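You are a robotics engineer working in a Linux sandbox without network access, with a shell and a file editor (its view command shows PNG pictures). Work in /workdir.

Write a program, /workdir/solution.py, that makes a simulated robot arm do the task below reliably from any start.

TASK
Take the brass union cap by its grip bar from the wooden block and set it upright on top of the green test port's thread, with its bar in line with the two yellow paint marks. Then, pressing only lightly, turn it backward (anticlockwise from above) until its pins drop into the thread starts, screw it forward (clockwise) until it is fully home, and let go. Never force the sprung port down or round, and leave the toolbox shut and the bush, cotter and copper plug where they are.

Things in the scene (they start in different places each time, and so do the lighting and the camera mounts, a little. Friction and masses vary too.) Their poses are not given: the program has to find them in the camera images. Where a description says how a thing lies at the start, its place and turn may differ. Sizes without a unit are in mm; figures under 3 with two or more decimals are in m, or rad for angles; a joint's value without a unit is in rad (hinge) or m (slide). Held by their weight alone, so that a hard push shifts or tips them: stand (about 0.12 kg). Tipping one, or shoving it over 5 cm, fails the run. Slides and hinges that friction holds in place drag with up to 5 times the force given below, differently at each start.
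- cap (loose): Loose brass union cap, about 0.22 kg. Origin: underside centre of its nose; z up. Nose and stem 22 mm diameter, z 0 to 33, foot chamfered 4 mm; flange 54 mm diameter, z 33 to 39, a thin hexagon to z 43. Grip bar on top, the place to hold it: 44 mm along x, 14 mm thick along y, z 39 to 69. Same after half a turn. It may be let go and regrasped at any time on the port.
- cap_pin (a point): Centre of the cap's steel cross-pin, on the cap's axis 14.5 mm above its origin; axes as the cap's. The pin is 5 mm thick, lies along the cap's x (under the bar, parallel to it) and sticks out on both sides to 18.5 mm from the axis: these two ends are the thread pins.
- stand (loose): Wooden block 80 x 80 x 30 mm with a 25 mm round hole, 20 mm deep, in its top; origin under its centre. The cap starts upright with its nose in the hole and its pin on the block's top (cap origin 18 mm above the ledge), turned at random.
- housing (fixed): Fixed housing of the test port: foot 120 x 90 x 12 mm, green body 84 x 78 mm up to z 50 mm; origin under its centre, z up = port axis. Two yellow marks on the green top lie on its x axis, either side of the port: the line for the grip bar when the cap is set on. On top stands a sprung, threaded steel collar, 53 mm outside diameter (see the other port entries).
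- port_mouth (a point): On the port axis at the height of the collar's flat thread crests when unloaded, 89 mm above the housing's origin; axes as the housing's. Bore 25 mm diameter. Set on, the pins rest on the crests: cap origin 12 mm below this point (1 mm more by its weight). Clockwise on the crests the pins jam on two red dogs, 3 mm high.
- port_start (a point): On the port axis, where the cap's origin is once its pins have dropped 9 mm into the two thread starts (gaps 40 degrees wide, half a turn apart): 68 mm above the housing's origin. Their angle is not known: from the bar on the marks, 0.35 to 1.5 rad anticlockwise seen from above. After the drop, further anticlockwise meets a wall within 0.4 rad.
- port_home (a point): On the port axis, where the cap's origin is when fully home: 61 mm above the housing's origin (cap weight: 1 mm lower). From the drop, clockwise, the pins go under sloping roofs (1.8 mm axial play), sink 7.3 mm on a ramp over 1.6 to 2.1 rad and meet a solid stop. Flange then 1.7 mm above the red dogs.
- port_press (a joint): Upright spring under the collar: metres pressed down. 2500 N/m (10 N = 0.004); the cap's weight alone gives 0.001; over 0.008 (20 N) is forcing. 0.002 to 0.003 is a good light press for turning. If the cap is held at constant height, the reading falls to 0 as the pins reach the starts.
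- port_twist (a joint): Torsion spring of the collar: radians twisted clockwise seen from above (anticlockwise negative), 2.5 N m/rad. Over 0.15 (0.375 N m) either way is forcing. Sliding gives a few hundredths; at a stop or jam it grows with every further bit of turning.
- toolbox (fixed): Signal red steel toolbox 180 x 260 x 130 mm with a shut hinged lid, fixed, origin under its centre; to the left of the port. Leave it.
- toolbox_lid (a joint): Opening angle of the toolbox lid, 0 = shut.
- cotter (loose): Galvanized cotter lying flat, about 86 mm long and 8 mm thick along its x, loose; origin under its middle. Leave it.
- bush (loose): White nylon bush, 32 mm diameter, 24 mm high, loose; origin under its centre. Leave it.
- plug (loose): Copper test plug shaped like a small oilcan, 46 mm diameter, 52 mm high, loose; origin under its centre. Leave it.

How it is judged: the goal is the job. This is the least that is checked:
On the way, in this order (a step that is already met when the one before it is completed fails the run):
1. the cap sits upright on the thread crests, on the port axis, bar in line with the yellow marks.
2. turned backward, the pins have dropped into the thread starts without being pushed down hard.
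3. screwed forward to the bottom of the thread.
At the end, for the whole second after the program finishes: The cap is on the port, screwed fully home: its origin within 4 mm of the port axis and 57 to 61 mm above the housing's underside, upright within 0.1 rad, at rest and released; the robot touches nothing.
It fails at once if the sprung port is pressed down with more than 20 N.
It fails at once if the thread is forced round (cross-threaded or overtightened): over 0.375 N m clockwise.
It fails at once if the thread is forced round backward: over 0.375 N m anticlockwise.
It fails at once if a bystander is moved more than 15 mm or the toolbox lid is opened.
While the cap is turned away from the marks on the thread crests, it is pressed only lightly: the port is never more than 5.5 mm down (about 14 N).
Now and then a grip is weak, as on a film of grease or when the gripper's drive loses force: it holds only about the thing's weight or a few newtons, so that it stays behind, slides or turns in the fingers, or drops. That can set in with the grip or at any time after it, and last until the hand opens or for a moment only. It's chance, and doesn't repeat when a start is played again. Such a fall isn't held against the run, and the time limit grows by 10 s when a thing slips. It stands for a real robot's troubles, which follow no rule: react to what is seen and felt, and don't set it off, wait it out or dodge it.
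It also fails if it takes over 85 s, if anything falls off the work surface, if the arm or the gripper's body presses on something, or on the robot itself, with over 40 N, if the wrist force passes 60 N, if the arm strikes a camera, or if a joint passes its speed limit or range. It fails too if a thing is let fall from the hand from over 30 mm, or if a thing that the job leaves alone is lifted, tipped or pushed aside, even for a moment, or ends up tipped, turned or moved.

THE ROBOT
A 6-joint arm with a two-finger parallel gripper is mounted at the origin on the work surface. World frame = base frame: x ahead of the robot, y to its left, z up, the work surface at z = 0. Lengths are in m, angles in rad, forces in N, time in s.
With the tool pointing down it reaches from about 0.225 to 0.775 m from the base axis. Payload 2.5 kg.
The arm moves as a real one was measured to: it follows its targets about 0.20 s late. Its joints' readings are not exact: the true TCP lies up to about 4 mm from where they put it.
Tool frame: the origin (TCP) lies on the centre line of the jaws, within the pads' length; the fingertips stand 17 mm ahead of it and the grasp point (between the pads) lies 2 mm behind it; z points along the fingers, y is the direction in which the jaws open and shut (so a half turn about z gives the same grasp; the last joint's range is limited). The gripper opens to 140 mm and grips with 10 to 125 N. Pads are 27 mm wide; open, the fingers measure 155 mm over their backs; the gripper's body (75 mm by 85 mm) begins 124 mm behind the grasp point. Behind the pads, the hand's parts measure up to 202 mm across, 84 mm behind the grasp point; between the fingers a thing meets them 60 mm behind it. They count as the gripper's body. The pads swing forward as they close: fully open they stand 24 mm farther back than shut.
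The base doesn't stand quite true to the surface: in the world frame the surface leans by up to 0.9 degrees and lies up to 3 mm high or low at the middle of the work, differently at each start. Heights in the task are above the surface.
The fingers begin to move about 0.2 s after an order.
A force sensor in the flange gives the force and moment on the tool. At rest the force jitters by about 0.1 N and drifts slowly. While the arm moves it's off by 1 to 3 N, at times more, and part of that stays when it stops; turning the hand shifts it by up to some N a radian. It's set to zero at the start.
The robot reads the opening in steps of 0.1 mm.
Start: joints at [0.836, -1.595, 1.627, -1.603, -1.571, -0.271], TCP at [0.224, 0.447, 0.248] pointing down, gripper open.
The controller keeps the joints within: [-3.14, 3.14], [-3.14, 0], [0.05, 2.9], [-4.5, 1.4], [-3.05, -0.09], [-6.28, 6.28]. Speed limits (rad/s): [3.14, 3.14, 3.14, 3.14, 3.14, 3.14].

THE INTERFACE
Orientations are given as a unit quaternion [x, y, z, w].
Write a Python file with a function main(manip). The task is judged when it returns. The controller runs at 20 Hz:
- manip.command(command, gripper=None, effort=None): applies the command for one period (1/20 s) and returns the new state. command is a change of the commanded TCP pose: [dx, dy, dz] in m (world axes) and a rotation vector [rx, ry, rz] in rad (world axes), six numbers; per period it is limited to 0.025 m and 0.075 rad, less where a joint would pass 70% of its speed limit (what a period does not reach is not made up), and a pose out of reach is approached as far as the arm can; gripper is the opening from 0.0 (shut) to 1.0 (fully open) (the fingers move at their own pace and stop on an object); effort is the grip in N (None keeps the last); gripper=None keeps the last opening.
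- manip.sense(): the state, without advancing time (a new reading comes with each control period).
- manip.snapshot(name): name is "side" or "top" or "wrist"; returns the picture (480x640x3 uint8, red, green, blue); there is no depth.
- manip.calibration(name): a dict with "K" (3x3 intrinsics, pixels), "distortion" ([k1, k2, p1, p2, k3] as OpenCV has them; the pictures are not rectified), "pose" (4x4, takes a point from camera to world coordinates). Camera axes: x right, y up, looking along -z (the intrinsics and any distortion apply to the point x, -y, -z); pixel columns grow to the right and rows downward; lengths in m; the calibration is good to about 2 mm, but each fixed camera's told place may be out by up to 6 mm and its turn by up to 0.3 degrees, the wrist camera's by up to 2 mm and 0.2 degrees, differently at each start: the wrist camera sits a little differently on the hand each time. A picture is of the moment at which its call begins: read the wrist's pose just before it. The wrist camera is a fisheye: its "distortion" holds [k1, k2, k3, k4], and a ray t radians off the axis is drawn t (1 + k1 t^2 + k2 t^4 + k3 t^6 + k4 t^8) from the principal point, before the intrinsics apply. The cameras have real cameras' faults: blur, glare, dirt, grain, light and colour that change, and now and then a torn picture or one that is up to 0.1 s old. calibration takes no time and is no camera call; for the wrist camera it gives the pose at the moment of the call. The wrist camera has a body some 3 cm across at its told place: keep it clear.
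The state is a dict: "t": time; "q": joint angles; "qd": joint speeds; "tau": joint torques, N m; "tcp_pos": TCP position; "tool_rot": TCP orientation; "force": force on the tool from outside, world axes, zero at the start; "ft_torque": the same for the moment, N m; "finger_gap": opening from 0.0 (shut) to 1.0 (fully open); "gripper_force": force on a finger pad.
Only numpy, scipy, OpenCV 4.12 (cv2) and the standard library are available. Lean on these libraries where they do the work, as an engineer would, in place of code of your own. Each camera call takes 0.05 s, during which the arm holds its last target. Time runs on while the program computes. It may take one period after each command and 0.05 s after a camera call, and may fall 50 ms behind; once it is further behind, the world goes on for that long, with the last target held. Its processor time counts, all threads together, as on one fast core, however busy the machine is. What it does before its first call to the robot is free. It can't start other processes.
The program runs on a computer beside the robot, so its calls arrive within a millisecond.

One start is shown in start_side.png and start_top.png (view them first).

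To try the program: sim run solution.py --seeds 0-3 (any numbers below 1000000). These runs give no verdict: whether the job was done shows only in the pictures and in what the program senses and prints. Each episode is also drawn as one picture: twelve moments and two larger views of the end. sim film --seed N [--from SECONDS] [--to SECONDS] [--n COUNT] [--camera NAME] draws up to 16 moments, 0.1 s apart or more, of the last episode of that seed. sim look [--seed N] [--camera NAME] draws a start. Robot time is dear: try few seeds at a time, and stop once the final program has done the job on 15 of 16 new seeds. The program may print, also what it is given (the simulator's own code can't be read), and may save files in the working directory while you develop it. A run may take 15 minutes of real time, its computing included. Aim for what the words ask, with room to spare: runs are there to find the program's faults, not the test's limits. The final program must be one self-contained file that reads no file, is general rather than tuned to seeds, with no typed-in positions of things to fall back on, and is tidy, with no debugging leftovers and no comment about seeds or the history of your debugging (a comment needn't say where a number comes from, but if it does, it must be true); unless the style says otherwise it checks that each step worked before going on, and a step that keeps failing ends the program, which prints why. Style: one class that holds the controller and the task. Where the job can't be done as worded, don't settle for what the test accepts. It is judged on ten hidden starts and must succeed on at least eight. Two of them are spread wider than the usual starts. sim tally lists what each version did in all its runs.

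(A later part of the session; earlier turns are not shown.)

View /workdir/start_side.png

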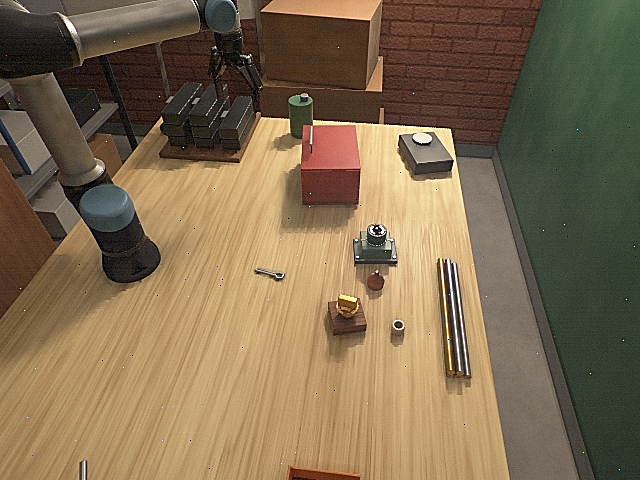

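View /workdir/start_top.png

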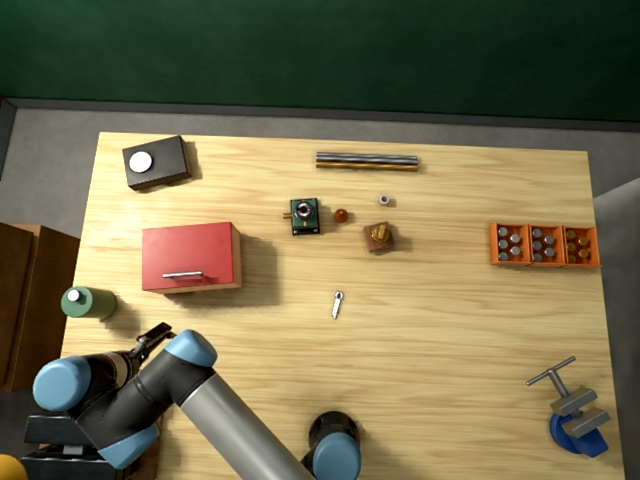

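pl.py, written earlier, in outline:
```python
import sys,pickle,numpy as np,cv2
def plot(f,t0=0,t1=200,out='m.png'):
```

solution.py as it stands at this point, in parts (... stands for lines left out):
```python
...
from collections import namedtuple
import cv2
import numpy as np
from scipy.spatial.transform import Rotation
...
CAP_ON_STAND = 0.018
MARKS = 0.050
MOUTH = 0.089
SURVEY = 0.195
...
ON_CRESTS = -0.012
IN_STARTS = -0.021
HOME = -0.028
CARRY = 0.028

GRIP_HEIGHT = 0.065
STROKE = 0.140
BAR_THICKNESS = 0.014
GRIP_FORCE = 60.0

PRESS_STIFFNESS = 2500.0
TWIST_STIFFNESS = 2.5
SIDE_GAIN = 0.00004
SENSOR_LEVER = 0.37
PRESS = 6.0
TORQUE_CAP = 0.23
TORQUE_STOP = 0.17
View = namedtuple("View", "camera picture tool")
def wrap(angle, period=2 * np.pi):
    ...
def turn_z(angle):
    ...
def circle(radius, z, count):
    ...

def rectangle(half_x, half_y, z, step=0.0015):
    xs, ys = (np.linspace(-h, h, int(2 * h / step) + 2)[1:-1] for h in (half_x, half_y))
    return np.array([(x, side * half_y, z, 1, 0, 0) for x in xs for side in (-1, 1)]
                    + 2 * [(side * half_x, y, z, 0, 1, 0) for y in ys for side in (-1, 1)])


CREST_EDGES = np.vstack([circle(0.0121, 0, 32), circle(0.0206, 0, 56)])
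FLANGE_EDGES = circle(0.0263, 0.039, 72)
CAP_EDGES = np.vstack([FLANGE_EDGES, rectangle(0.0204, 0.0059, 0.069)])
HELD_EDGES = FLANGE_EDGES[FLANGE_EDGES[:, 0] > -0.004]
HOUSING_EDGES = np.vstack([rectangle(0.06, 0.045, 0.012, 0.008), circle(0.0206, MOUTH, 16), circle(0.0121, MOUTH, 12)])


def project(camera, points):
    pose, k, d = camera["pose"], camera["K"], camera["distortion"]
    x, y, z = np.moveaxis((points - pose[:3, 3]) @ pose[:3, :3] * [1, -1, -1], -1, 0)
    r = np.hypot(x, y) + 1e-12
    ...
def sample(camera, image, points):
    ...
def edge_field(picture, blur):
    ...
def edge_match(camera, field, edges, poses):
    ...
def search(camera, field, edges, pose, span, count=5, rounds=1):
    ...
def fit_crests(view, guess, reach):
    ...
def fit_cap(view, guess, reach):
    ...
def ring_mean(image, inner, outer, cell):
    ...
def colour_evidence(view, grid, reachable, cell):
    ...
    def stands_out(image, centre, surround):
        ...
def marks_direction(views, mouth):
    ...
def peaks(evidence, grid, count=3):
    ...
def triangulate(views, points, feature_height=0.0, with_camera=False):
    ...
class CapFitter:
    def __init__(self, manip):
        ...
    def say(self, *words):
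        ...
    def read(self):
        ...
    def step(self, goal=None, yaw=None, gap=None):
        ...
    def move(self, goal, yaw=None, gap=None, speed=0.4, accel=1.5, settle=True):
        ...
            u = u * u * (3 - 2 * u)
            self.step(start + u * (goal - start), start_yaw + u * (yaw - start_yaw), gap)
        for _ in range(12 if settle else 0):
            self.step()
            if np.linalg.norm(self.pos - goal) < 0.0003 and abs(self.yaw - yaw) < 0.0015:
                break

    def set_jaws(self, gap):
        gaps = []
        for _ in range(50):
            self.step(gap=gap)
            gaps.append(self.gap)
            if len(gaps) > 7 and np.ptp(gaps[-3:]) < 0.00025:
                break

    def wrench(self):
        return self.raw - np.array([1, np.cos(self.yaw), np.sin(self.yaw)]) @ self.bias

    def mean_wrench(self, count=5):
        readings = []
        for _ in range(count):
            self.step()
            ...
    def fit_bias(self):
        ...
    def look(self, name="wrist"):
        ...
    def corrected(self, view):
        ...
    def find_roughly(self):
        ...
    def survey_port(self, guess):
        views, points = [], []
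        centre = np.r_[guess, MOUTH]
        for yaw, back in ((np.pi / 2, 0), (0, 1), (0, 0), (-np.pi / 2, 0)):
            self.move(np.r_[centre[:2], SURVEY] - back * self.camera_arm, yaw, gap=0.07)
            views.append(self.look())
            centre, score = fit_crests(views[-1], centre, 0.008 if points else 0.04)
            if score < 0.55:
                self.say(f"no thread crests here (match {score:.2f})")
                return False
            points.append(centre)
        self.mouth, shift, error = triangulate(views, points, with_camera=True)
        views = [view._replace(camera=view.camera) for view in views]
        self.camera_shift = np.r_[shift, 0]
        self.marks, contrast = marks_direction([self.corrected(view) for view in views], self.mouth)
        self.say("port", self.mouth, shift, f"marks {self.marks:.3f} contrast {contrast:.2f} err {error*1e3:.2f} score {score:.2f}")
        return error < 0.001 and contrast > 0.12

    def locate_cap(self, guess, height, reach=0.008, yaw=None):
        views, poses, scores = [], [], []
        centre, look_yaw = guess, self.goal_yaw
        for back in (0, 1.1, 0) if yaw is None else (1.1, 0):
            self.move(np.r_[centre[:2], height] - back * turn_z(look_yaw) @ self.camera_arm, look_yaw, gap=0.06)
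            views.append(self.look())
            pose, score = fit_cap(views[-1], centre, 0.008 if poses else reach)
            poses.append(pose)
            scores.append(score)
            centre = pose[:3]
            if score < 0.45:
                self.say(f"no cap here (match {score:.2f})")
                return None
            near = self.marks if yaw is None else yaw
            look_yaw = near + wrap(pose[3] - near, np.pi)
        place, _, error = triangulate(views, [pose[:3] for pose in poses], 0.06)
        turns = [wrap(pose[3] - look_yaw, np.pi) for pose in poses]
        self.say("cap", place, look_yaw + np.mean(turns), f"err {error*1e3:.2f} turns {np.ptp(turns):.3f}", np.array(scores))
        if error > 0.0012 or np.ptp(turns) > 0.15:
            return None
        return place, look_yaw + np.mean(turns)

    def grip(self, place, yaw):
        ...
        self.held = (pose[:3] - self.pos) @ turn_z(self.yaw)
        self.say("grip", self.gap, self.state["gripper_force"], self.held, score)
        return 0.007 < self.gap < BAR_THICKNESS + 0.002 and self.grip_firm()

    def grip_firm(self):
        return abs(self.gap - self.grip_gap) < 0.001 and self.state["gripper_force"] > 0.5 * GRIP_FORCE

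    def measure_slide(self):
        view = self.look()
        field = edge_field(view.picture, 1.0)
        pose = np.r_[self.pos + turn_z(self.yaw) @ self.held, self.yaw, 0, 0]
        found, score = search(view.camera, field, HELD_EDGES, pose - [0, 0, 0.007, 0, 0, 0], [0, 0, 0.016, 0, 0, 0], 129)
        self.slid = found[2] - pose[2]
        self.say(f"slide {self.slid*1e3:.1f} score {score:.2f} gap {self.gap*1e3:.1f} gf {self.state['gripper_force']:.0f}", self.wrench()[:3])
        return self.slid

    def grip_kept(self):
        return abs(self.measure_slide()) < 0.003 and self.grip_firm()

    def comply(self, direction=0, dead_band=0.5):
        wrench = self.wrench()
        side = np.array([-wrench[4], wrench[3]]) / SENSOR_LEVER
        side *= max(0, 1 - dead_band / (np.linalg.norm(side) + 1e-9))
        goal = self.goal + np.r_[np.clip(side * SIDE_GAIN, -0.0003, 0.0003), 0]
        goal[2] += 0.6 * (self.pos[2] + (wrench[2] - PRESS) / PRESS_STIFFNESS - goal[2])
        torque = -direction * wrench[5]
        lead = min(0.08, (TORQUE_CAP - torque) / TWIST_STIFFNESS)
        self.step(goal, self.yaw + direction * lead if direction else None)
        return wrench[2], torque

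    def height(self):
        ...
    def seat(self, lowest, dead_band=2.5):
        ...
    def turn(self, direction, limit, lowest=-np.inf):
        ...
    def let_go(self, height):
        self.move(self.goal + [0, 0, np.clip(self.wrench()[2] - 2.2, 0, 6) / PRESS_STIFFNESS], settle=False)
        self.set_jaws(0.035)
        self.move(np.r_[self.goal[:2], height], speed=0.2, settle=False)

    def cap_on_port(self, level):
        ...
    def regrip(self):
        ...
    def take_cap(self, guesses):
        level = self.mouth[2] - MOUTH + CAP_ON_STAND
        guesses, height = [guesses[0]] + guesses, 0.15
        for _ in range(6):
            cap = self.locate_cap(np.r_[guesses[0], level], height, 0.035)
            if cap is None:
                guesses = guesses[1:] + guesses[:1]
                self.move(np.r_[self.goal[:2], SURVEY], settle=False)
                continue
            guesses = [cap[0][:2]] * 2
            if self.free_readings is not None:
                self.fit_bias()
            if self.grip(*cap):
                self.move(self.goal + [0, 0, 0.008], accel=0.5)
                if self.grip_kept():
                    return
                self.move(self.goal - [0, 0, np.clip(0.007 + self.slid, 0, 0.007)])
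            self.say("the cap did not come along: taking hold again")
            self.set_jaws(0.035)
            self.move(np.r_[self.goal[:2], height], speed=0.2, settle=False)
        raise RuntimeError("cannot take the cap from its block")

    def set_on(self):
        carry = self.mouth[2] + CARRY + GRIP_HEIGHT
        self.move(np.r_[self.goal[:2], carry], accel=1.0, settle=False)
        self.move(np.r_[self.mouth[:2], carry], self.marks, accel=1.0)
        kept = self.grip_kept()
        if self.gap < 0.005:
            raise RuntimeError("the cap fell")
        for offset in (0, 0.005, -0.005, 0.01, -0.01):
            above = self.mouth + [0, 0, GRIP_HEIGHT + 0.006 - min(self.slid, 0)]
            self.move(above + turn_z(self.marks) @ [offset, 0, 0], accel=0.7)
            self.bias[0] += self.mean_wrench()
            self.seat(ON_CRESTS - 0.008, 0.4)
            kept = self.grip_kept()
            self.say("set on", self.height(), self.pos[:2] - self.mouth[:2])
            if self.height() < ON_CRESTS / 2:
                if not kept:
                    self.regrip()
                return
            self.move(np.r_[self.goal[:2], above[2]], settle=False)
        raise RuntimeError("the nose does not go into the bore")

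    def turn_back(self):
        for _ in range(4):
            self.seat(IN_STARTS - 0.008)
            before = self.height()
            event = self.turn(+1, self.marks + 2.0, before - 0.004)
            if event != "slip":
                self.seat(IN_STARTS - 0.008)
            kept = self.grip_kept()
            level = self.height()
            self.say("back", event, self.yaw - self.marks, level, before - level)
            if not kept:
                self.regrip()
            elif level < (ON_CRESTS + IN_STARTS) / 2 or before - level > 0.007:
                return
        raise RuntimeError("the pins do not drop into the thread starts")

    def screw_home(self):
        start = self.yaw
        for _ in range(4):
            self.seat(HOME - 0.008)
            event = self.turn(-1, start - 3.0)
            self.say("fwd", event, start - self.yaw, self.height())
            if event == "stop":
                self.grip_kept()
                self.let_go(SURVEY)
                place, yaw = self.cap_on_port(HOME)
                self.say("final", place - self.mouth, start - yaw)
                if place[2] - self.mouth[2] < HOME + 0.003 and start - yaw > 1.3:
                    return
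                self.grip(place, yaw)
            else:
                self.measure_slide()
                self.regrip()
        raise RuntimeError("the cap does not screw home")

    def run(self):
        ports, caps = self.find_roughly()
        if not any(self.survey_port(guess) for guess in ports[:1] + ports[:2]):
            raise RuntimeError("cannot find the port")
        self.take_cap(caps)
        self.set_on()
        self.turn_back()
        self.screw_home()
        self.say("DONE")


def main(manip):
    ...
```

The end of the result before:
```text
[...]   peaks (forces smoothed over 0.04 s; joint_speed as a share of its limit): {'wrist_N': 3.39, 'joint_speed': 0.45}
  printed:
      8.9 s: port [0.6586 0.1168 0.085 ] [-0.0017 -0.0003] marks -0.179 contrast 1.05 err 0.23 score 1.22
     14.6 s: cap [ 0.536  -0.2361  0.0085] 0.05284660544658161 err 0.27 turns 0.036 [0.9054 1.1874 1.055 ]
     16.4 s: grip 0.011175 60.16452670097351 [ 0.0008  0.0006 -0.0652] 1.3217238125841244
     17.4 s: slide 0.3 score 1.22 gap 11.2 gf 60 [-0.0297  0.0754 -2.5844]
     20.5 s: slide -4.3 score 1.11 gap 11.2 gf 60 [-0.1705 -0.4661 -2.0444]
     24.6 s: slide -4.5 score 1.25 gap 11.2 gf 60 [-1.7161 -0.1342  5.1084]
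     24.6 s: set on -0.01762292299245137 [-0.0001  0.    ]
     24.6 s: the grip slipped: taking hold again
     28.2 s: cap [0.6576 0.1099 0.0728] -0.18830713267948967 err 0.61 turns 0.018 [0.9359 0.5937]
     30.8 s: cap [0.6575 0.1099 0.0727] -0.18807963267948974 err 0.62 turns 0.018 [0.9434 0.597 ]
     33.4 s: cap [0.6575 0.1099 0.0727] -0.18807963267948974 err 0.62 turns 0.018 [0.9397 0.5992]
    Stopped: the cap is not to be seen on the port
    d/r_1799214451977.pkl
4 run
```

```bash
cd /workdir; python3 -c "
from pl import *
I=[]
for f,idx in (('d/r_1799214452970.pkl',[9,10,11,12,13,14]),('d/r_1799214451977.pkl',[9,10,11,12,13,14]),('d/r_1799214458723.pkl',[9,10,11,12,15,16])):
    L,D,S=pickle.load(open(f,'rb'));r=[]
    for i in idx:
        d=D[i];a=d[2][215:322,222:329] if d[5]<0.02 else None
        if a is None:
            import solution as so
            u,v=so.project(d[1],S['mouth']+[0,0,.035]).astype(int);a=d[2][v-53:v+54,u-53:u+54]
        a=cv2.resize(a,None,fx=3,fy=3,interpolation=cv2.INTER_CUBIC);a=(255*np.clip(a/np.percentile(a,99.5),0,1)**.7).astype('u1');cv2.putText(a,'%.1f'%d[0],(5,20),0,.6,(255,0,255),2)
        if d[5]<0.02:
            import solution as so
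            yaw=np.arctan2(d[3][1,0],d[3][0,0]);P=(so.CAP_EDGES[::2,:3]+[0,0,-.065])@so.turn_z(yaw).T+d[4]
            for p in (so.project(d[1],P)-[222,215]+.5)*3-.5: cv2.circle(a,tuple(np.round(p*8).astype(int)),7,(255,0,255),-1,cv2.LINE_AA,3)
        r.append(a)
    I.append(np.hstack(r))
cv2.imwrite('n.png',np.vstack(I)[...,::-1])
"
```

View /workdir/n.png

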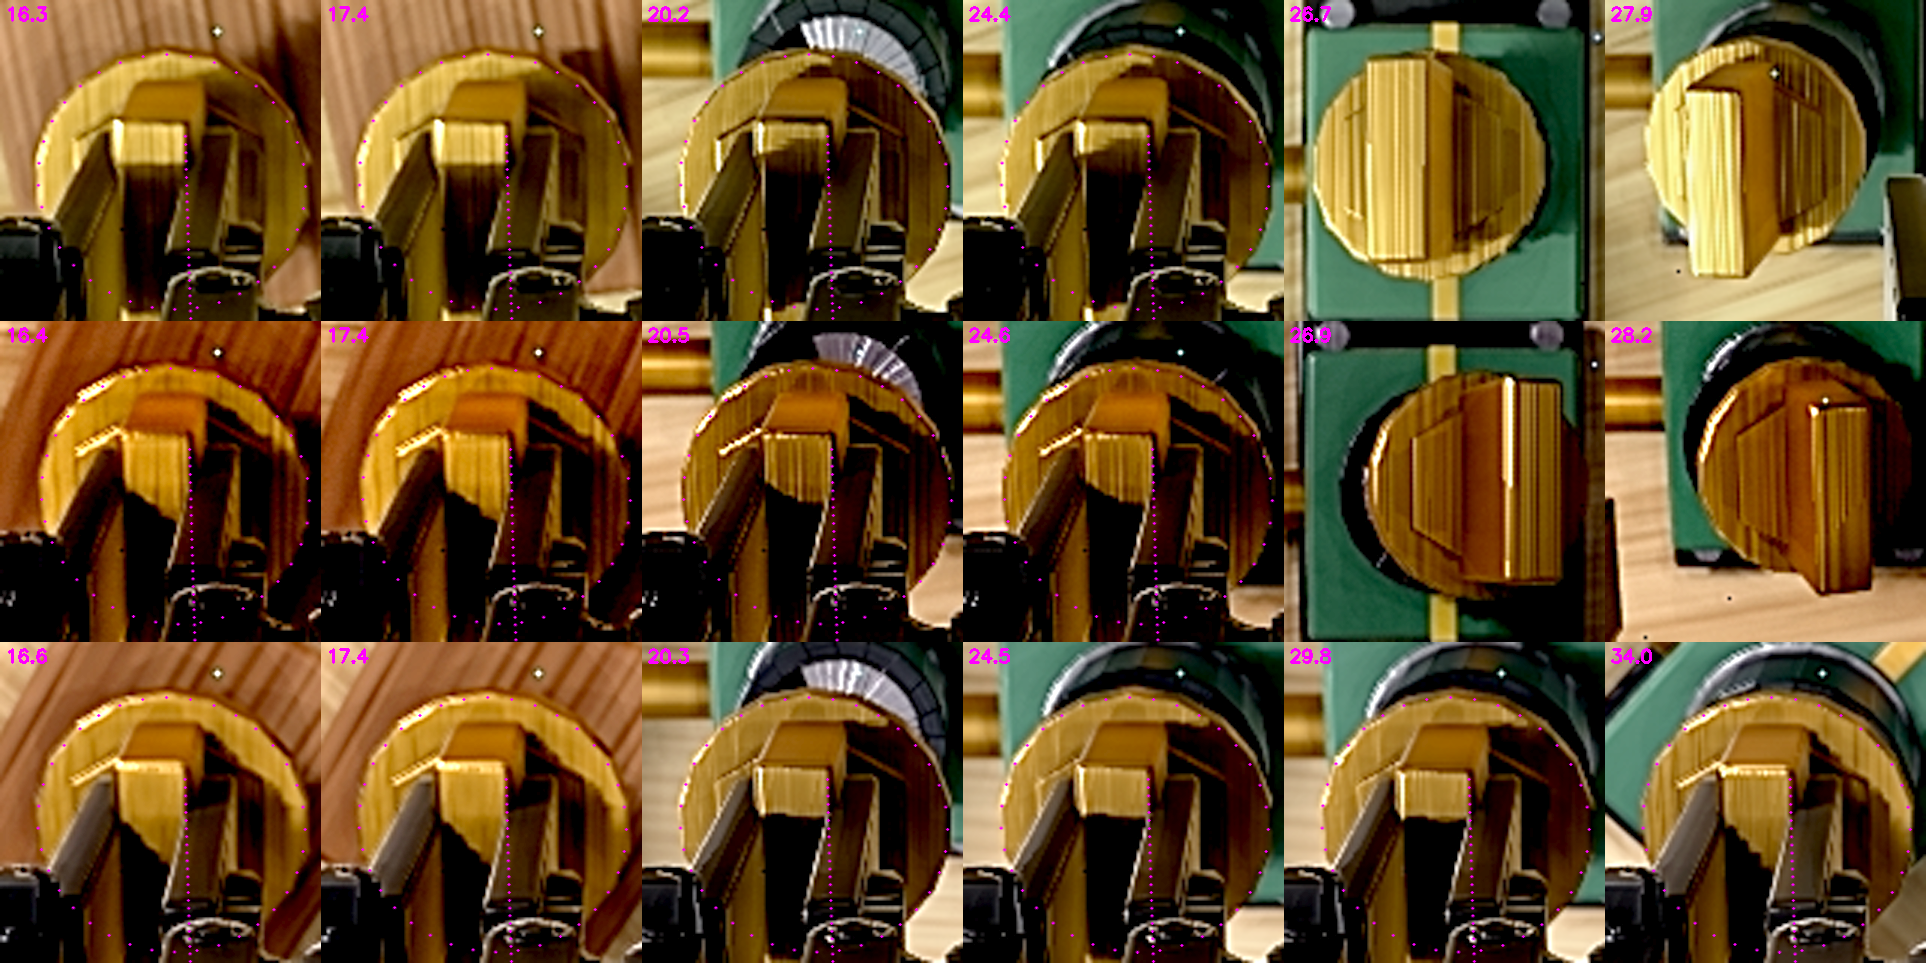

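```bash
cd /workdir; cat > t2.py <<'E'
from solution import *
import pickle,glob,time,sys
np.set_printoptions(precision=3,suppress=True,linewidth=220)
def line(p,q,n):
    p,q=np.array(p),np.array(q);u=(np.arange(n)+.5)/n;d=q-p
    return np.c_[p+u[:,None]*d,np.tile(d/np.linalg.norm(d),(n,1))]
low=circle(0.0265,0.0335,72);low=low[low[:,:2]@[.95,-.3]>0.012]
parts=dict(top=FLANGE_EDGES[FLANGE_EDGES[:,0]>-0.004],low=low,front=line((.0207,-.005,.069),(.0207,.005,.069),16),rear=line((-.0212,.001,.069),(-.0212,.005,.069),6),
 hexa=np.vstack([line((.0175,s*.009,.043),(.0125,s*.0175,.043),6) for s in(1,-1)]),foot=line((.022,-.005,.040),(.022,.005,.040),6))
ALL=np.vstack([parts[k] for k in('top','low','front','rear','hexa')])
for f in sorted(glob.glob('d/r_*'))[int(sys.argv[1]):]:
  L,D,S=pickle.load(open(f,'rb'));print(f)
  for t,c,im,tool,pos,gap in D[8:]:
    if gap>.02 or gap<.005: continue
    yaw=np.arctan2(tool[1,0],tool[0,0]);p=np.r_[pos-[0,0,.065],yaw,0,0];F=edge_field(im,1.)
    o=[]
    for k,E in parts.items():
        q,s=search(c,F,E,p,[0,0,.006,0,0,0],49);o.append(f'{k} {(q-p)[2]*1e3:5.1f}/{s:.1f}')
    q,s=search(c,F,ALL,p-[0,0,.007,0,0,0],[0,0,.016,0,0,0],129);o.append(f'ALL {(q-p)[2]*1e3:5.1f}/{s:.2f}')
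    q,s=search(c,F,ALL-[0,0,.058,0,0,0],p+[0,0,.051,0,0,0],[0,0,.016,0,.3,0],[1,1,65,1,31,1]);o.append(f'2d {(q-p)[2]*1e3-58:5.1f} {q[4]:.2f}/{s:.2f}')
    print(round(t,1),*o)
  for t,c,im,tool,pos,gap in D[-2:]:
    yaw=np.arctan2(tool[1,0],tool[0,0]);F=edge_field(im,1.);z=-.029 if t>36 else -.013
    E=CAP_EDGES-[0,0,.0145,0,0,0]
    q,s=search(c,edge_field(im,1.5),E,np.r_[S['mouth']+[0,0,z+.0145],yaw,0,0],[.003,.003,0,.1,0,.3],[7,7,1,5,1,21])
    q,s=search(c,F,E,q,[.001,.001,0,.05,0,.04],rounds=3);print('end',(q[:3]-S['mouth'])*1e3,q[3:],s)
E
python3 t2.py 0
```

```text
d/r_1799214192807.pkl
17.2 top  -3.8/0.8 low   1.3/0.9 front  -2.5/0.6 rear  -1.3/0.7 hexa   4.8/0.5 foot   0.0/0.6 ALL  -1.2/0.64 2d  -0.5 0.04/0.65
18.9 top  -3.8/0.7 low  -1.3/0.7 front  -2.5/0.6 rear  -1.3/0.7 hexa   4.8/0.5 foot   0.0/0.6 ALL  -1.5/0.57 2d  -0.5 0.04/0.60
22.5 top  -6.0/1.2 low  -1.8/1.3 front  -1.0/1.1 rear  -0.3/0.6 hexa  -0.3/0.7 foot   0.0/0.9 ALL  -1.3/1.05 2d  -2.0 -0.02/1.06
26.4 top  -6.0/1.2 low  -4.0/1.8 front  -1.0/1.0 rear  -0.3/0.5 hexa  -0.3/0.7 foot   0.0/0.7 ALL  -1.5/1.10 2d  -2.0 -0.02/1.15
29.8 top  -6.0/1.3 low  -3.5/1.8 front  -2.5/0.7 rear  -1.3/1.0 hexa   5.0/0.8 foot   0.0/0.5 ALL  -7.8/1.10 2d  -0.5 -0.06/1.12
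37.5 top  -6.0/1.4 low  -3.5/1.7 front  -1.0/1.3 rear  -0.3/1.6 hexa   5.0/0.5 foot   0.0/1.3 ALL  -1.0/1.29 2d  -1.5 -0.02/1.31
end [ -0.651   1.399 -14.5  ] [-1.498  0.    -0.005] 1.1383076958159728
end [  0.101   1.399 -14.5  ] [-1.493  0.     0.01 ] 1.3271732527889661
d/r_1799214209785.pkl
18.9 top   1.5/0.9 low   6.0/0.8 front  -2.5/0.6 rear  -5.7/-0.0 hexa  -0.3/0.8 foot  -1.8/0.7 ALL  -0.8/0.63 2d  -4.5 0.10/0.76
20.5 top   2.0/0.8 low  -1.0/0.7 front  -2.5/0.6 rear  -5.7/0.0 hexa  -0.3/0.8 foot  -1.5/0.7 ALL  -2.2/0.55 2d  -4.5 0.10/0.67
27.9 top  -6.0/1.2 low  -1.8/1.3 front  -2.5/0.6 rear  -5.8/0.0 hexa   1.5/0.7 foot   3.0/0.7 ALL  -7.8/0.90 2d  -5.0 -0.04/0.95
35.0 top  -2.3/0.6 low   0.8/0.7 front   1.0/0.4 rear  -5.8/-0.6 hexa   4.3/0.6 foot   3.0/0.0 ALL  -8.0/0.48 2d  -3.5 0.08/0.49
41.6 top  -6.0/0.5 low  -2.5/0.8 front  -6.0/0.1 rear  -2.0/-0.3 hexa   0.8/0.4 foot   3.0/0.2 ALL  -2.5/0.42 2d -19.0 0.22/0.45
58.2 top  -5.8/0.7 low   0.0/1.0 front  -4.2/1.2 rear  -6.0/0.0 hexa  -3.3/0.4 foot  -1.5/0.8 ALL  -4.3/0.69 2d  -6.5 0.06/0.70
end [ -3.798  -0.848 -14.5  ] [0.792 0.    0.316] 0.12231800465882799
end [ -3.653   3.725 -14.5  ] [0.882 0.    0.018] 0.17717066657550673
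d/r_1799214451977.pkl
16.4 top  -0.8/1.1 low   3.5/1.2 front  -3.5/0.9 rear  -1.5/0.9 hexa   5.0/1.0 foot  -0.3/0.8 ALL  -1.5/0.85 2d  -1.0 0.06/0.97
17.4 top  -0.5/1.0 low   5.2/1.0 front  -3.5/0.9 rear  -1.5/1.0 hexa   5.0/1.0 foot  -0.3/0.7 ALL  -1.2/0.77 2d   0.0 0.06/0.90
20.5 top  -6.0/1.0 low  -1.8/1.2 front  -2.0/0.8 rear  -1.5/0.9 hexa   5.3/0.7 foot   4.8/0.8 ALL  -1.8/0.85 2d  -1.5 0.02/0.85
24.6 top  -6.0/1.1 low  -2.3/1.4 front  -3.5/0.8 rear  -1.5/0.9 hexa   5.3/0.9 foot   4.8/0.8 ALL  -1.8/0.91 2d  -1.5 0.00/0.91
end [ 0.225 -0.651  1.5  ] [-0.185  0.     0.309] 1.1112627044304404
end [ 0.624 -0.376  1.5  ] [-0.179  0.     0.325] 0.9947035598988487
d/r_1799214452970.pkl
16.3 top   0.5/1.0 low  -3.2/1.0 front  -1.0/1.4 rear   0.5/0.8 hexa   4.0/0.6 foot  -1.0/1.1 ALL  -0.8/0.89 2d  -1.0 0.00/0.89
17.4 top   0.3/0.9 low  -2.5/0.9 front  -1.0/1.4 rear  -0.5/0.8 hexa   4.0/0.6 foot  -0.8/1.1 ALL  -0.8/0.88 2d  -1.0 0.00/0.88
20.2 top  -5.8/1.4 low   0.5/1.5 front  -1.0/1.7 rear  -0.5/1.0 hexa   0.3/0.6 foot   1.5/0.9 ALL  -0.8/1.22 2d  -1.0 0.00/1.21
24.4 top  -6.0/1.2 low  -2.5/1.4 front  -1.0/1.6 rear   0.5/1.0 hexa   0.3/0.7 foot   1.5/0.8 ALL  -0.8/1.16 2d  -1.0 0.00/1.15
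end [-0.023 -0.573  1.5  ] [-0.344  0.    -0.206] 1.2875438163214976
end [-0.225 -0.653  1.5  ] [-0.351  0.    -0.203] 1.0655798755797379
d/r_1799214458723.pkl
16.6 top  -3.0/1.1 low   3.2/1.2 front  -5.2/1.4 rear  -1.0/1.8 hexa   3.2/1.1 foot   0.5/0.9 ALL   1.5/0.95 2d  -1.0 0.06/1.12
17.4 top  -2.3/1.0 low   3.5/1.1 front  -5.3/1.4 rear  -1.0/1.9 hexa   3.5/1.1 foot   0.5/0.9 ALL   1.8/0.89 2d  -1.0 0.06/1.07
20.3 top  -6.0/1.3 low  -2.0/1.4 front   0.0/1.2 rear  -1.0/1.4 hexa   6.0/0.7 foot   0.5/1.0 ALL  -1.3/1.16 2d  -1.0 -0.02/1.16
24.5 top  -6.0/1.2 low  -3.8/1.4 front   0.0/1.2 rear  -1.0/1.4 hexa  -1.5/0.7 foot   0.5/1.1 ALL  -1.3/1.13 2d  -1.0 -0.02/1.16
29.8 top  -6.0/1.2 low  -1.5/1.3 front   2.0/1.3 rear   1.3/1.2 hexa   0.5/0.7 foot   0.8/1.0 ALL   0.8/1.07 2d   0.5 -0.02/1.12
34.0 top  -5.2/1.4 low   0.5/1.5 front  -1.8/1.5 rear   1.3/2.0 hexa   5.5/0.9 foot   2.8/1.0 ALL  -1.8/1.23 2d   1.0 -0.04/1.25
40.7 top  -6.0/1.2 low  -1.8/1.3 front  -3.3/1.0 rear   1.5/1.2 hexa  -6.0/0.8 foot   3.0/1.5 ALL  -2.0/0.95 2d -20.5 0.20/1.01
end [  0.55   -0.124 -14.5  ] [-1.015  0.    -0.019] 1.08470301452221
end [  0.   -0.5 -14.5] [-1.002  0.    -0.03 ] 1.1543544102199976
d/r_1799214467896.pkl
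16.7 top  -2.0/1.0 low   4.0/1.1 front  -1.3/1.3 rear  -0.5/0.9 hexa   2.3/1.0 foot   1.3/0.7 ALL   0.5/0.98 2d  -1.5 0.10/1.05
17.8 top  -4.8/0.9 low   0.8/1.0 front  -3.0/1.0 rear  -3.0/0.8 hexa   0.0/0.9 foot   6.0/0.5 ALL  -1.7/0.87 2d  -2.0 0.02/0.90
21.3 top  -6.0/1.2 low  -1.8/1.3 front  -3.3/1.3 rear  -1.8/0.1 hexa  -3.8/0.6 foot  -3.3/0.6 ALL  -3.3/1.04 2d  -4.5 -0.02/1.05
25.4 top  -6.0/1.3 low  -3.0/1.6 front  -3.3/1.4 rear  -3.0/0.7 hexa   1.8/0.6 foot   6.0/0.5 ALL  -3.3/1.19 2d  -4.5 -0.02/1.20
30.7 top  -6.0/1.4 low  -0.5/1.6 front  -1.3/1.7 rear  -1.8/0.4 hexa   4.3/0.6 foot   1.3/0.5 ALL  -1.5/1.21 2d  -2.5 -0.02/1.22
35.6 top  -6.0/1.3 low  -0.3/1.6 front  -1.5/0.9 rear  -0.5/1.2 hexa  -2.3/0.5 foot   1.3/0.7 ALL  -1.5/1.08 2d  -1.5 0.00/1.08
42.4 top  -4.7/1.2 low   1.5/1.3 front  -4.7/0.8 rear  -0.5/1.3 hexa   4.5/0.8 foot   1.3/0.8 ALL   0.8/0.97 2d  -1.0 0.06/1.04
end [  0.624  -0.449 -14.5  ] [-0.447  0.    -0.001] 1.1405359184160309
end [  0.849  -0.752 -14.5  ] [-0.463  0.     0.005] 0.9822183495881034
```

```bash
cd /workdir; cat > t3.py <<'E'
from solution import *
import pickle,glob,time,sys
np.set_printoptions(precision=2,suppress=True,linewidth=220)
def patch(xs,ys,zs):
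    return np.stack(np.meshgrid(*[np.arange(a,b+1e-9,.0006) for a,b in(xs,ys,zs)]),-1).reshape(-1,3)
fl=patch((.012,.03),(-.027,.027),(.039,.039));fl=fl[(np.hypot(fl[:,0],fl[:,1])<.0295)&((np.abs(fl[:,1])>.013)&(fl[:,0]>.013)|(fl[:,0]>.02))]
top=patch((.0165,.024),(-.006,.006),(.069,.069));rear=patch((-.024,-.018),(.001,.005),(.069,.069))
P0=np.vstack([fl,top,top,rear,rear,rear]);print(len(P0))
for f in sorted(glob.glob('d/r_*'))[int(sys.argv[1]):]:
  L,D,S=pickle.load(open(f,'rb'));o=[];ref=None
  for t,c,im,tool,pos,gap in D[8:]:
    if gap>.02 or gap<.005: ref=None;continue
    yaw=np.arctan2(tool[1,0],tool[0,0]);F=edge_field(im,1.)
    P=P0@turn_z(yaw).T+pos-[0,0,.065]
    if ref is None: ref=sample(c,F,P[None]);o.append('|');continue
    dz=np.arange(-.024,.0101,.0005)
    cur=sample(c,F,P[None]+dz[:,None,None]*[0,0,1]);s=(cur*ref).sum((1,2))/np.sqrt((cur*cur).sum((1,2))*(ref*ref).sum())
    k=s.argmax();o.append(f'{dz[k]*1e3:.1f}({s[k]:.2f},{s[np.abs(dz-dz[k])>.004].max():.2f})')
  print(f,*o)
E
python3 t3.py 0
```

```text
2013
d/r_1799214192807.pkl | 0.0(0.96,0.69) 0.0(0.63,0.54) -1.0(0.64,0.60) 0.0(0.84,0.69) 0.0(0.60,0.60)
d/r_1799214209785.pkl | 0.0(0.97,0.65) -1.0(0.66,0.57) -24.0(0.33,0.32) -4.0(0.36,0.34) -1.0(0.68,0.53)
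d/r_1799214451977.pkl | 0.0(0.95,0.69) -0.5(0.68,0.60) -0.5(0.71,0.65)
d/r_1799214452970.pkl | 0.0(0.94,0.62) 0.0(0.70,0.51) 0.0(0.71,0.55)
d/r_1799214458723.pkl | 0.0(0.98,0.64) 0.5(0.67,0.54) 0.5(0.69,0.57) | 0.0(0.77,0.66) 1.0(0.67,0.64)
d/r_1799214467896.pkl | -2.5(0.89,0.62) -3.5(0.73,0.58) -3.5(0.75,0.62) | -1.0(0.73,0.63) 1.5(0.73,0.66)
```

```bash
cd /workdir; python3 - <<'E'
import re
s=open('solution.py').read()
def rep(name,new):
    global s
    m=re.search(r'    def %s\(.*?(?=\n    def |\n\ndef )'%name,s,re.S);s=s[:m.start()]+new.rstrip('\n')+'\n'+s[m.end():]
s=s.replace('circle(0.0121, 0, 32), circle(0.0206, 0, 56)','circle(0.0122, 0, 32), circle(0.0208, 0, 56)').replace('circle(0.0263, 0.039, 72)','circle(0.0266, 0.039, 72)').replace('rectangle(0.0204, 0.0059, 0.069)','rectangle(0.0207, 0.006, 0.069)')
s=s.replace('HELD_EDGES = FLANGE_EDGES[FLANGE_EDGES[:, 0] > -0.004]\n','HELD_SURFACE = held_surface()\n')
s=s.replace('CREST_EDGES = ','''def held_surface():
    def patch(x0, x1, y0, y1, z):
        return np.mgrid[x0:x1:0.0006, y0:y1:0.0006, z:z:1j].reshape(3, -1).T

    flange = patch(0.013, 0.03, -0.027, 0.027, 0.039)
    x, y, _ = flange.T
    flange = flange[(np.hypot(x, y) < 0.0295) & ((np.abs(y) > 0.013) | (x > 0.02))]
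    near_end, far_end = patch(0.0165, 0.024, -0.006, 0.006, 0.069), patch(-0.024, -0.018, 0.001, 0.005, 0.069)
    return np.vstack([flange] + 2 * [near_end] + 3 * [far_end])


CREST_EDGES = ''',1)
s=s.replace("        views = [view._replace(camera=view.camera) for view in views]\n","")
rep('set_jaws','''    def set_jaws(self, gap):
        for opening in np.linspace(self.gap, gap, 12)[1:]:
            self.step(gap=opening)
        gaps = []
        for _ in range(30):
            self.step()
            gaps.append(self.gap)
            if len(gaps) > 2 and np.ptp(gaps[-3:]) < 0.00025:
                break
''')
rep('grip','''    def grip(self, place, yaw, speed=0.15):
        self.move(place + [0, 0, GRIP_HEIGHT], yaw, speed=speed)
        self.set_jaws(0)
        self.grip_gap, self.slid = self.gap, 0.0
        self.held = self.held_pattern(np.zeros(1))
        self.say("grip", self.gap, self.state["gripper_force"], self.wrench()[:3])
        return 0.007 < self.gap < BAR_THICKNESS + 0.002 and self.grip_firm()

    def held_pattern(self, slides):
        view = self.look()
        points = HELD_SURFACE @ turn_z(self.yaw).T + self.pos + (slides - GRIP_HEIGHT)[:, None, None] * [0, 0, 1]
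        pattern = sample(view.camera, edge_field(view.picture, 1.0), points).reshape(len(slides), -1)
        return pattern / np.linalg.norm(pattern, axis=1, keepdims=True)
''')
rep('measure_slide','''    def measure_slide(self):
        slides = np.arange(-0.022, 0.0081, 0.0005)
        match = self.held_pattern(slides) @ self.held[0]
        self.slid = slides[np.argmax(match + 0.05 * np.exp(-(slides / 0.003) ** 2))]
        self.say(f"slide {self.slid*1e3:.1f} score {match.max():.2f} gap {self.gap*1e3:.1f} gf {self.state['gripper_force']:.0f}", self.wrench()[:3])
        return self.slid
''')
s=s.replace('abs(self.measure_slide()) < 0.003 and','abs(self.measure_slide()) < 0.004 and')
s=s.replace('def comply(self, direction=0, dead_band=0.5):','def comply(self, direction=0, dead_band=2.5, press=PRESS):').replace('(wrench[2] - PRESS) / PRESS_STIFFNESS - goal','(wrench[2] - press) / PRESS_STIFFNESS - goal')
rep('let_go','''    def let_go(self):
        for _ in range(8):
            self.comply(dead_band=0.2, press=CAP_WEIGHT)
        self.set_jaws(OPEN)
''')
s=s.replace('GRIP_FORCE = 60.0','GRIP_FORCE = 60.0\nOPEN = 0.05\nCAP_WEIGHT = 2.2')
s=s.replace('look_yaw, gap=0.06)','look_yaw, gap=OPEN)')
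rep('regrip','''    def regrip(self, lowest, highest):
        self.say("the grip slipped: taking hold again")
        level = np.clip(self.height(), lowest, highest)
        for _ in range(3):
            self.let_go()
            if self.grip(self.mouth + [0, 0, level - CAP_WEIGHT / PRESS_STIFFNESS], self.goal_yaw, 0.03):
                return
        raise RuntimeError("cannot get a firm grip on the port")
''')
s=s.replace('''            self.set_jaws(0.035)
            self.move(np.r_[self.goal[:2], height], speed=0.2, settle=False)''','''            self.set_jaws(OPEN)
            self.move(np.r_[self.goal[:2], height], speed=0.2, settle=False)''')
s=s.replace('''                if self.grip_kept():
                    return
''','''                if self.grip_kept() and abs(self.slid) < 0.002:
                    return
''')
rep('set_on','''    def set_on(self):
        carry = self.mouth[2] + CARRY + GRIP_HEIGHT
        self.move(np.r_[self.goal[:2], carry], accel=1.0, settle=False)
        self.move(np.r_[self.mouth[:2], carry], self.marks, accel=1.0)
        self.measure_slide()
        if self.gap < 0.005:
            raise RuntimeError("the cap fell")
        for offset in (0, 0.005, -0.005, 0.01, -0.01):
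            above = self.mouth + [0, 0, GRIP_HEIGHT + 0.006 - min(self.slid, 0)]
            self.move(above + turn_z(self.marks) @ [offset, 0, 0], accel=0.7)
            self.bias[0] += self.mean_wrench()
            self.seat(ON_CRESTS - 0.008, 0.4)
            kept = self.grip_kept()
            self.say("set on", self.height(), self.pos[:2] - self.mouth[:2])
            if self.height() < ON_CRESTS / 2:
                if not kept or np.linalg.norm(self.pos[:2] - self.mouth[:2]) > 0.002:
                    self.regrip(ON_CRESTS, ON_CRESTS)
                return
            self.move(np.r_[self.goal[:2], above[2]], settle=False)
        raise RuntimeError("the nose does not go into the bore")
''')
rep('turn_back','''    def turn_back(self):
        for _ in range(4):
            self.seat(IN_STARTS - 0.008)
            before = self.height()
            event = self.turn(+1, self.marks + 2.0, before - 0.004)
            if event != "slip":
                self.seat(IN_STARTS - 0.008)
            drop = before - self.height()
            kept = self.grip_kept()
            self.say("back", event, self.yaw - self.marks, self.height(), drop)
            if not kept:
                self.regrip(IN_STARTS, ON_CRESTS)
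            elif drop > 0.0075 or event == "stop" and self.height() < (ON_CRESTS + IN_STARTS) / 2:
                return
        raise RuntimeError("the pins do not drop into the thread starts")
''')
rep('screw_home','''    def screw_home(self):
        start = self.yaw
        for _ in range(4):
            self.seat(HOME - 0.008)
            event = self.turn(-1, start - 3.0)
            self.say("fwd", event, start - self.yaw, self.height())
            if event == "stop":
                self.grip_kept()
                self.let_go()
                self.move(np.r_[self.goal[:2], SURVEY], speed=0.2, settle=False)
                place, yaw = self.cap_on_port(HOME)
                self.say("final", place - self.mouth, start - yaw)
                if place[2] - self.mouth[2] < HOME + 0.003 and start - yaw > 1.3:
                    return
                self.grip(place, yaw, 0.05)
            else:
                self.measure_slide()
                self.regrip(HOME, IN_STARTS)
        raise RuntimeError("the cap does not screw home")
''')
open('solution.py','w').write(s)
E
cat solution.py harness.txt > dev.py; sim run dev.py --seeds 4-11 | grep -v -e drawn -e printed
```

```text
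seed 4: ran (40.62 s, 0.37 s of it while the program computed)
  peaks (forces smoothed over 0.04 s; joint_speed as a share of its limit): {'wrist_N': 4.05, 'joint_speed': 0.44}
      9.3 s: port [ 0.6609 -0.0259  0.0858] [-0.0003  0.0005] marks -0.336 contrast 0.70 err 0.16 score 1.46
     14.6 s: cap [ 0.5579 -0.28    0.0153] -0.1280813605662414 err 0.11 turns 0.004 [1.0508 1.2879 1.1294]
     16.7 s: grip 0.011472999999999999 58.41771125793457 [-0.8457  0.64    2.8869]
     17.8 s: slide 0.0 score 0.95 gap 11.5 gf 58 [ 0.2508  0.0777 -2.6373]
     20.6 s: slide 0.0 score 0.70 gap 11.5 gf 58 [ 0.1115 -0.49   -2.2269]
     24.3 s: slide 0.0 score 0.72 gap 11.5 gf 59 [-1.2289 -0.2225  5.306 ]
     24.3 s: set on -0.012973365392261611 [-0.0001  0.    ]
     28.1 s: slide 0.5 score 0.72 gap 11.5 gf 59 [-1.4882 -0.1132  5.1932]
     28.1 s: back drop 0.7626838826660234 -0.021513748685128824 0.008954964061467861
     34.8 s: fwd stop 1.9082281412536002 -0.028278094781848846
     34.8 s: slide -1.0 score 0.63 gap 11.5 gf 59 [ 0.418  -0.2575  4.7718]
     39.2 s: cap [ 0.661  -0.0266  0.0576] -1.391894194115407 err 0.40 turns 0.036 [1.2714 1.0602]
     39.2 s: final [ 0.0001 -0.0007 -0.0281] 1.818602195772522
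     39.2 s: DONE
    d/r_1799214658620.pkl
seed 5: ran (40.55 s, 0.25 s of it while the program computed)
  peaks (forces smoothed over 0.04 s; joint_speed as a share of its limit): {'wrist_N': 3.66, 'joint_speed': 0.45}
      8.9 s: port [0.6586 0.1168 0.085 ] [-0.0017 -0.0003] marks -0.179 contrast 1.04 err 0.19 score 1.22
     14.7 s: cap [ 0.536  -0.2361  0.009 ] 0.05406160544658157 err 0.33 turns 0.023 [0.8842 1.1504 1.0078]
     16.8 s: grip 0.011323999999999999 58.446868658065796 [-1.2154  0.8736  3.3802]
     17.8 s: slide 0.0 score 0.96 gap 11.3 gf 58 [ 0.1287 -0.0068 -3.0473]
     20.8 s: slide -0.5 score 0.66 gap 11.3 gf 58 [-0.0113 -0.6749 -1.998 ]
     24.6 s: slide -0.5 score 0.71 gap 11.3 gf 59 [-1.4438 -0.135   5.0141]
     24.6 s: set on -0.013043636454176935 [-0.0001  0.    ]
     27.9 s: slide -0.5 score 0.65 gap 11.3 gf 59 [-1.6686 -0.1558  5.0446]
     27.9 s: back drop 0.6416162570997637 -0.02201158224612003 0.008865803268954106
     34.6 s: fwd stop 1.909536016876928 -0.028793512627277692
     34.6 s: slide -0.5 score 0.42 gap 11.3 gf 59 [-1.7863 -0.3438  5.2913]
     39.1 s: cap [0.6585 0.1157 0.0568] -1.3524467859455345 err 0.05 turns 0.007 [1.1878 0.9773]
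     39.1 s: final [-0.     -0.0011 -0.0282] 1.8151667947158794
     39.1 s: DONE
    d/r_1799214653471.pkl
seed 6: ran (46.03 s, 0.28 s of it while the program computed)
  peaks (forces smoothed over 0.04 s; joint_speed as a share of its limit): {'wrist_N': 4.62, 'joint_speed': 0.47}
      9.3 s: port [ 0.6494 -0.0406  0.0879] [ 0.0002 -0.0001] marks -0.100 contrast 0.62 err 0.13 score 1.37
     15.4 s: cap [ 0.5094 -0.2945  0.0278] 0.7675498300641149 err 2.32 turns 0.032 [0.5485 1.0996 1.1154]
     19.5 s: cap [ 0.5075 -0.2954  0.0185] 0.7643681633974483 err 0.42 turns 0.002 [1.1411 1.3059 1.1042]
     21.5 s: grip 0.011026 59.31079030036926 [-0.8328  0.5987  3.6498]
     22.6 s: slide 0.0 score 0.95 gap 11.0 gf 59 [-0.2759  0.082  -2.5235]
     25.4 s: slide -0.5 score 0.52 gap 11.0 gf 59 [-0.1754  0.1715 -1.803 ]
     29.1 s: slide 0.0 score 0.55 gap 11.0 gf 59 [-1.25    0.0034  5.2337]
     29.1 s: set on -0.011381985073172724 [-0.0001  0.    ]
     33.5 s: slide 0.0 score 0.88 gap 11.0 gf 59 [-1.4735  0.2253  5.551 ]
     33.5 s: back drop 0.9374044339352237 -0.020182010009906277 0.008756733210464654
     40.3 s: fwd stop 1.9348561554235308 -0.026986806029874258
     40.3 s: slide -1.0 score 0.65 gap 11.0 gf 59 [-0.2877  0.1307  5.2816]
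     44.6 s: cap [ 0.6491 -0.0402  0.0547] -1.021422612416683 err 0.10 turns 0.008 [1.2377 0.8763]
     44.6 s: final [-0.0004  0.0004 -0.0332] 1.8584706143622327
     44.6 s: DONE
    d/r_1799214671970.pkl
seed 7: ran (43.41 s, 0.41 s of it while the program computed)
  peaks (forces smoothed over 0.04 s; joint_speed as a share of its limit): {'wrist_N': 4.11, 'joint_speed': 0.46}
      8.5 s: port [0.5671 0.2085 0.0893] [0.0003 0.0008] marks -0.209 contrast 1.06 err 0.20 score 1.46
     14.7 s: cap [ 0.4702 -0.2758  0.0119] 0.08245481633974484 err 0.51 turns 0.008 [1.1457 1.2679 1.1438]
     16.9 s: grip 0.011175 58.8077974319458 [-0.7011  0.7552  3.5689]
     17.9 s: slide 0.0 score 0.97 gap 11.2 gf 58 [ 0.1972  0.4279 -2.7244]
     21.4 s: slide 0.0 score 0.56 gap 11.2 gf 58 [-0.2278 -0.6161 -2.2408]
     24.9 s: slide 0.0 score 0.58 gap 11.2 gf 59 [-1.1883 -0.2974  5.3983]
     24.9 s: set on -0.011741498993846279 [-0.0001  0.    ]
     30.8 s: slide 0.0 score 0.67 gap 11.2 gf 59 [-1.6341  0.0893  5.2112]
     30.8 s: back drop 1.3878635208348922 -0.020831061921360788 0.009074844977013207
     37.6 s: fwd stop 1.907376120304177 -0.02761543062291682
     37.6 s: slide -1.0 score 0.60 gap 11.2 gf 59 [-0.4773  0.0491  4.9456]
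     41.9 s: cap [0.5679 0.2078 0.061 ] -0.6325960307179586 err 0.16 turns 0.000 [1.2569 1.3337]
     41.9 s: final [ 0.0008 -0.0007 -0.0283] 1.8110200413135311
     41.9 s: DONE
    d/r_1799214658278.pkl
seed 8: ran (41.39 s, 0.19 s of it while the program computed)
  peaks (forces smoothed over 0.04 s; joint_speed as a share of its limit): {'wrist_N': 3.56, 'joint_speed': 0.45}
      8.4 s: port [0.5322 0.1518 0.0859] [0.0004 0.0007] marks 0.214 contrast 0.78 err 0.11 score 1.59
     14.0 s: cap [ 0.5889 -0.3096  0.0132] -0.4053140816987242 err 0.19 turns 0.010 [1.0093 1.1693 1.0189]
     16.1 s: grip 0.011323999999999999 58.43783140182495 [-0.2002  1.1294  2.5808]
     17.2 s: slide 0.0 score 0.93 gap 11.3 gf 58 [ 0.0363 -0.1995 -2.2849]
     20.4 s: slide 0.0 score 0.66 gap 11.3 gf 58 [ 0.0246 -0.8967 -1.977 ]
     24.3 s: slide 0.0 score 0.68 gap 11.3 gf 59 [-1.1071 -0.2712  5.3548]
     24.3 s: set on -0.013347483788078167 [-0.0001  0.    ]
     28.8 s: slide 0.0 score 0.58 gap 11.3 gf 59 [-1.7933 -0.0692  5.5706]
     28.8 s: back drop 0.9784691670579395 -0.02229274320189679 0.00888142837357821
     35.5 s: fwd stop 1.9194961315076298 -0.02899552496739788
     35.5 s: slide 0.0 score 0.59 gap 11.3 gf 59 [0.2506 0.1365 5.4829]
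     39.9 s: cap [0.5323 0.1517 0.0566] -0.6233685307179587 err 0.00 turns 0.010 [1.3115 1.3283]
     39.9 s: final [ 0.0001 -0.0001 -0.0292] 1.8156405311452035
     39.9 s: DONE
    d/r_1799214721619.pkl
seed 9: ran (43.39 s, 0.19 s of it while the program computed)
  peaks (forces smoothed over 0.04 s; joint_speed as a share of its limit): {'wrist_N': 4.33, 'joint_speed': 0.47}
      9.3 s: port [ 0.6623 -0.0417  0.0846] [-0.0006 -0.0006] marks 0.223 contrast 0.71 err 0.09 score 1.36
     14.8 s: cap [ 0.3963 -0.2507  0.0177] 0.05296981633974482 err 0.41 turns 0.014 [0.8594 1.0126 0.9759]
     16.9 s: grip 0.011175 58.67780864238739 [-1.2108  1.1819  4.3876]
     17.9 s: slide 0.0 score 0.97 gap 11.2 gf 58 [-0.2347 -0.0614 -2.3968]
     20.8 s: slide 0.0 score 0.74 gap 11.2 gf 58 [ 0.0939 -0.3306 -2.2705]
     24.5 s: slide 0.0 score 0.79 gap 11.2 gf 59 [-0.9434 -0.1408  5.3804]
     24.5 s: set on -0.012077195838716578 [-0.0001  0.    ]
     30.9 s: slide 0.0 score 0.61 gap 11.2 gf 59 [-1.5675 -0.3026  5.3177]
     30.9 s: back drop 1.5005625184240436 -0.02114162957214252 0.009116736531453784
     37.6 s: fwd stop 1.9245479873296376 -0.02781109219987015
     37.6 s: slide 0.0 score 0.71 gap 11.2 gf 59 [0.223  1.0137 4.972 ]
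     41.9 s: cap [ 0.6624 -0.0413  0.0556] -0.08076731633974485 err 0.18 turns 0.004 [1.2796 1.0269]
     41.9 s: final [ 0.0001  0.0004 -0.029 ] 1.8038593143930655
     41.9 s: DONE
    d/r_1799214730488.pkl
seed 10: ran (42.93 s, 0.28 s of it while the program computed)
  peaks (forces smoothed over 0.04 s; joint_speed as a share of its limit): {'wrist_N': 3.54, 'joint_speed': 0.53}
      8.8 s: port [0.5905 0.0676 0.0856] [0.001  0.0019] marks -0.284 contrast 0.71 err 0.15 score 1.39
     14.7 s: cap [ 0.5464 -0.095   0.0122] 0.7967981633974482 err 0.09 turns 0.018 [1.1473 1.2069 1.0388]
     16.8 s: grip 0.011472999999999999 58.420849442481995 [-0.6779 -0.1914  2.8871]
     17.8 s: slide 0.0 score 0.98 gap 11.5 gf 58 [ 0.0386 -0.0523 -2.5784]
     20.4 s: slide 0.5 score 0.57 gap 11.5 gf 58 [-0.023  -0.6121 -2.0013]
     24.3 s: slide 0.5 score 0.61 gap 11.5 gf 59 [-0.8379  0.1562  5.2222]
     24.3 s: set on -0.013386706862545037 [-0.0001  0.    ]
     30.4 s: slide 0.0 score 0.82 gap 11.5 gf 59 [-1.509   0.0316  5.321 ]
     30.4 s: back drop 1.426928007206555 -0.022842500673722628 0.008974285893246767
     37.0 s: fwd stop 1.9105681247690276 -0.029425958015337185
     37.0 s: slide 0.5 score 0.65 gap 11.5 gf 59 [ 0.139  -0.2141  5.4716]
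     41.4 s: cap [0.5905 0.0672 0.0572] -0.6596808470577035 err 0.09 turns 0.002 [1.2739 1.3058]
     41.4 s: final [ 0.     -0.0004 -0.0284] 1.8029928508151798
     41.4 s: DONE
    d/r_1799214730182.pkl
seed 11: ran (40.76 s, 0.26 s of it while the program computed)
  peaks (forces smoothed over 0.04 s; joint_speed as a share of its limit): {'wrist_N': 3.89, 'joint_speed': 0.45}
      8.4 s: port [0.4978 0.1804 0.0823] [ 0.0013 -0.0008] marks -0.384 contrast 0.79 err 0.25 score 1.50
     14.3 s: cap [ 0.4595 -0.2764  0.0118] 0.02591500000000002 err 0.28 turns 0.001 [1.1235 1.1599 0.9966]
     16.4 s: grip 0.011323999999999999 58.426047563552856 [-0.3651  0.8513  3.533 ]
     17.4 s: slide 0.0 score 0.95 gap 11.3 gf 58 [-0.0107 -0.3749 -2.5467]
     20.6 s: slide -0.5 score 0.71 gap 11.3 gf 58 [-0.0861 -0.7163 -2.1227]
     24.5 s: slide -0.5 score 0.72 gap 11.3 gf 59 [-1.093  -0.2476  5.5378]
     24.5 s: set on -0.013813185471789988 [-0. -0.]
     28.2 s: slide -0.5 score 0.74 gap 11.3 gf 59 [-1.2967 -0.275   5.525 ]
     28.2 s: back drop 0.7343724379820861 -0.022848990032351864 0.008911194550753255
     34.9 s: fwd stop 1.9181760578879445 -0.02953312723292592
     34.9 s: slide 0.0 score 0.59 gap 11.3 gf 59 [ 0.6725 -0.3794  5.3713]
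     39.3 s: cap [0.4981 0.1809 0.052 ] -1.4765340104551519 err 0.09 turns 0.004 [1.3799 1.3549]
     39.3 s: final [ 0.0004  0.0005 -0.0303] 1.8269340129984855
     39.3 s: DONE
    d/r_1799214733610.pkl
8 run
```

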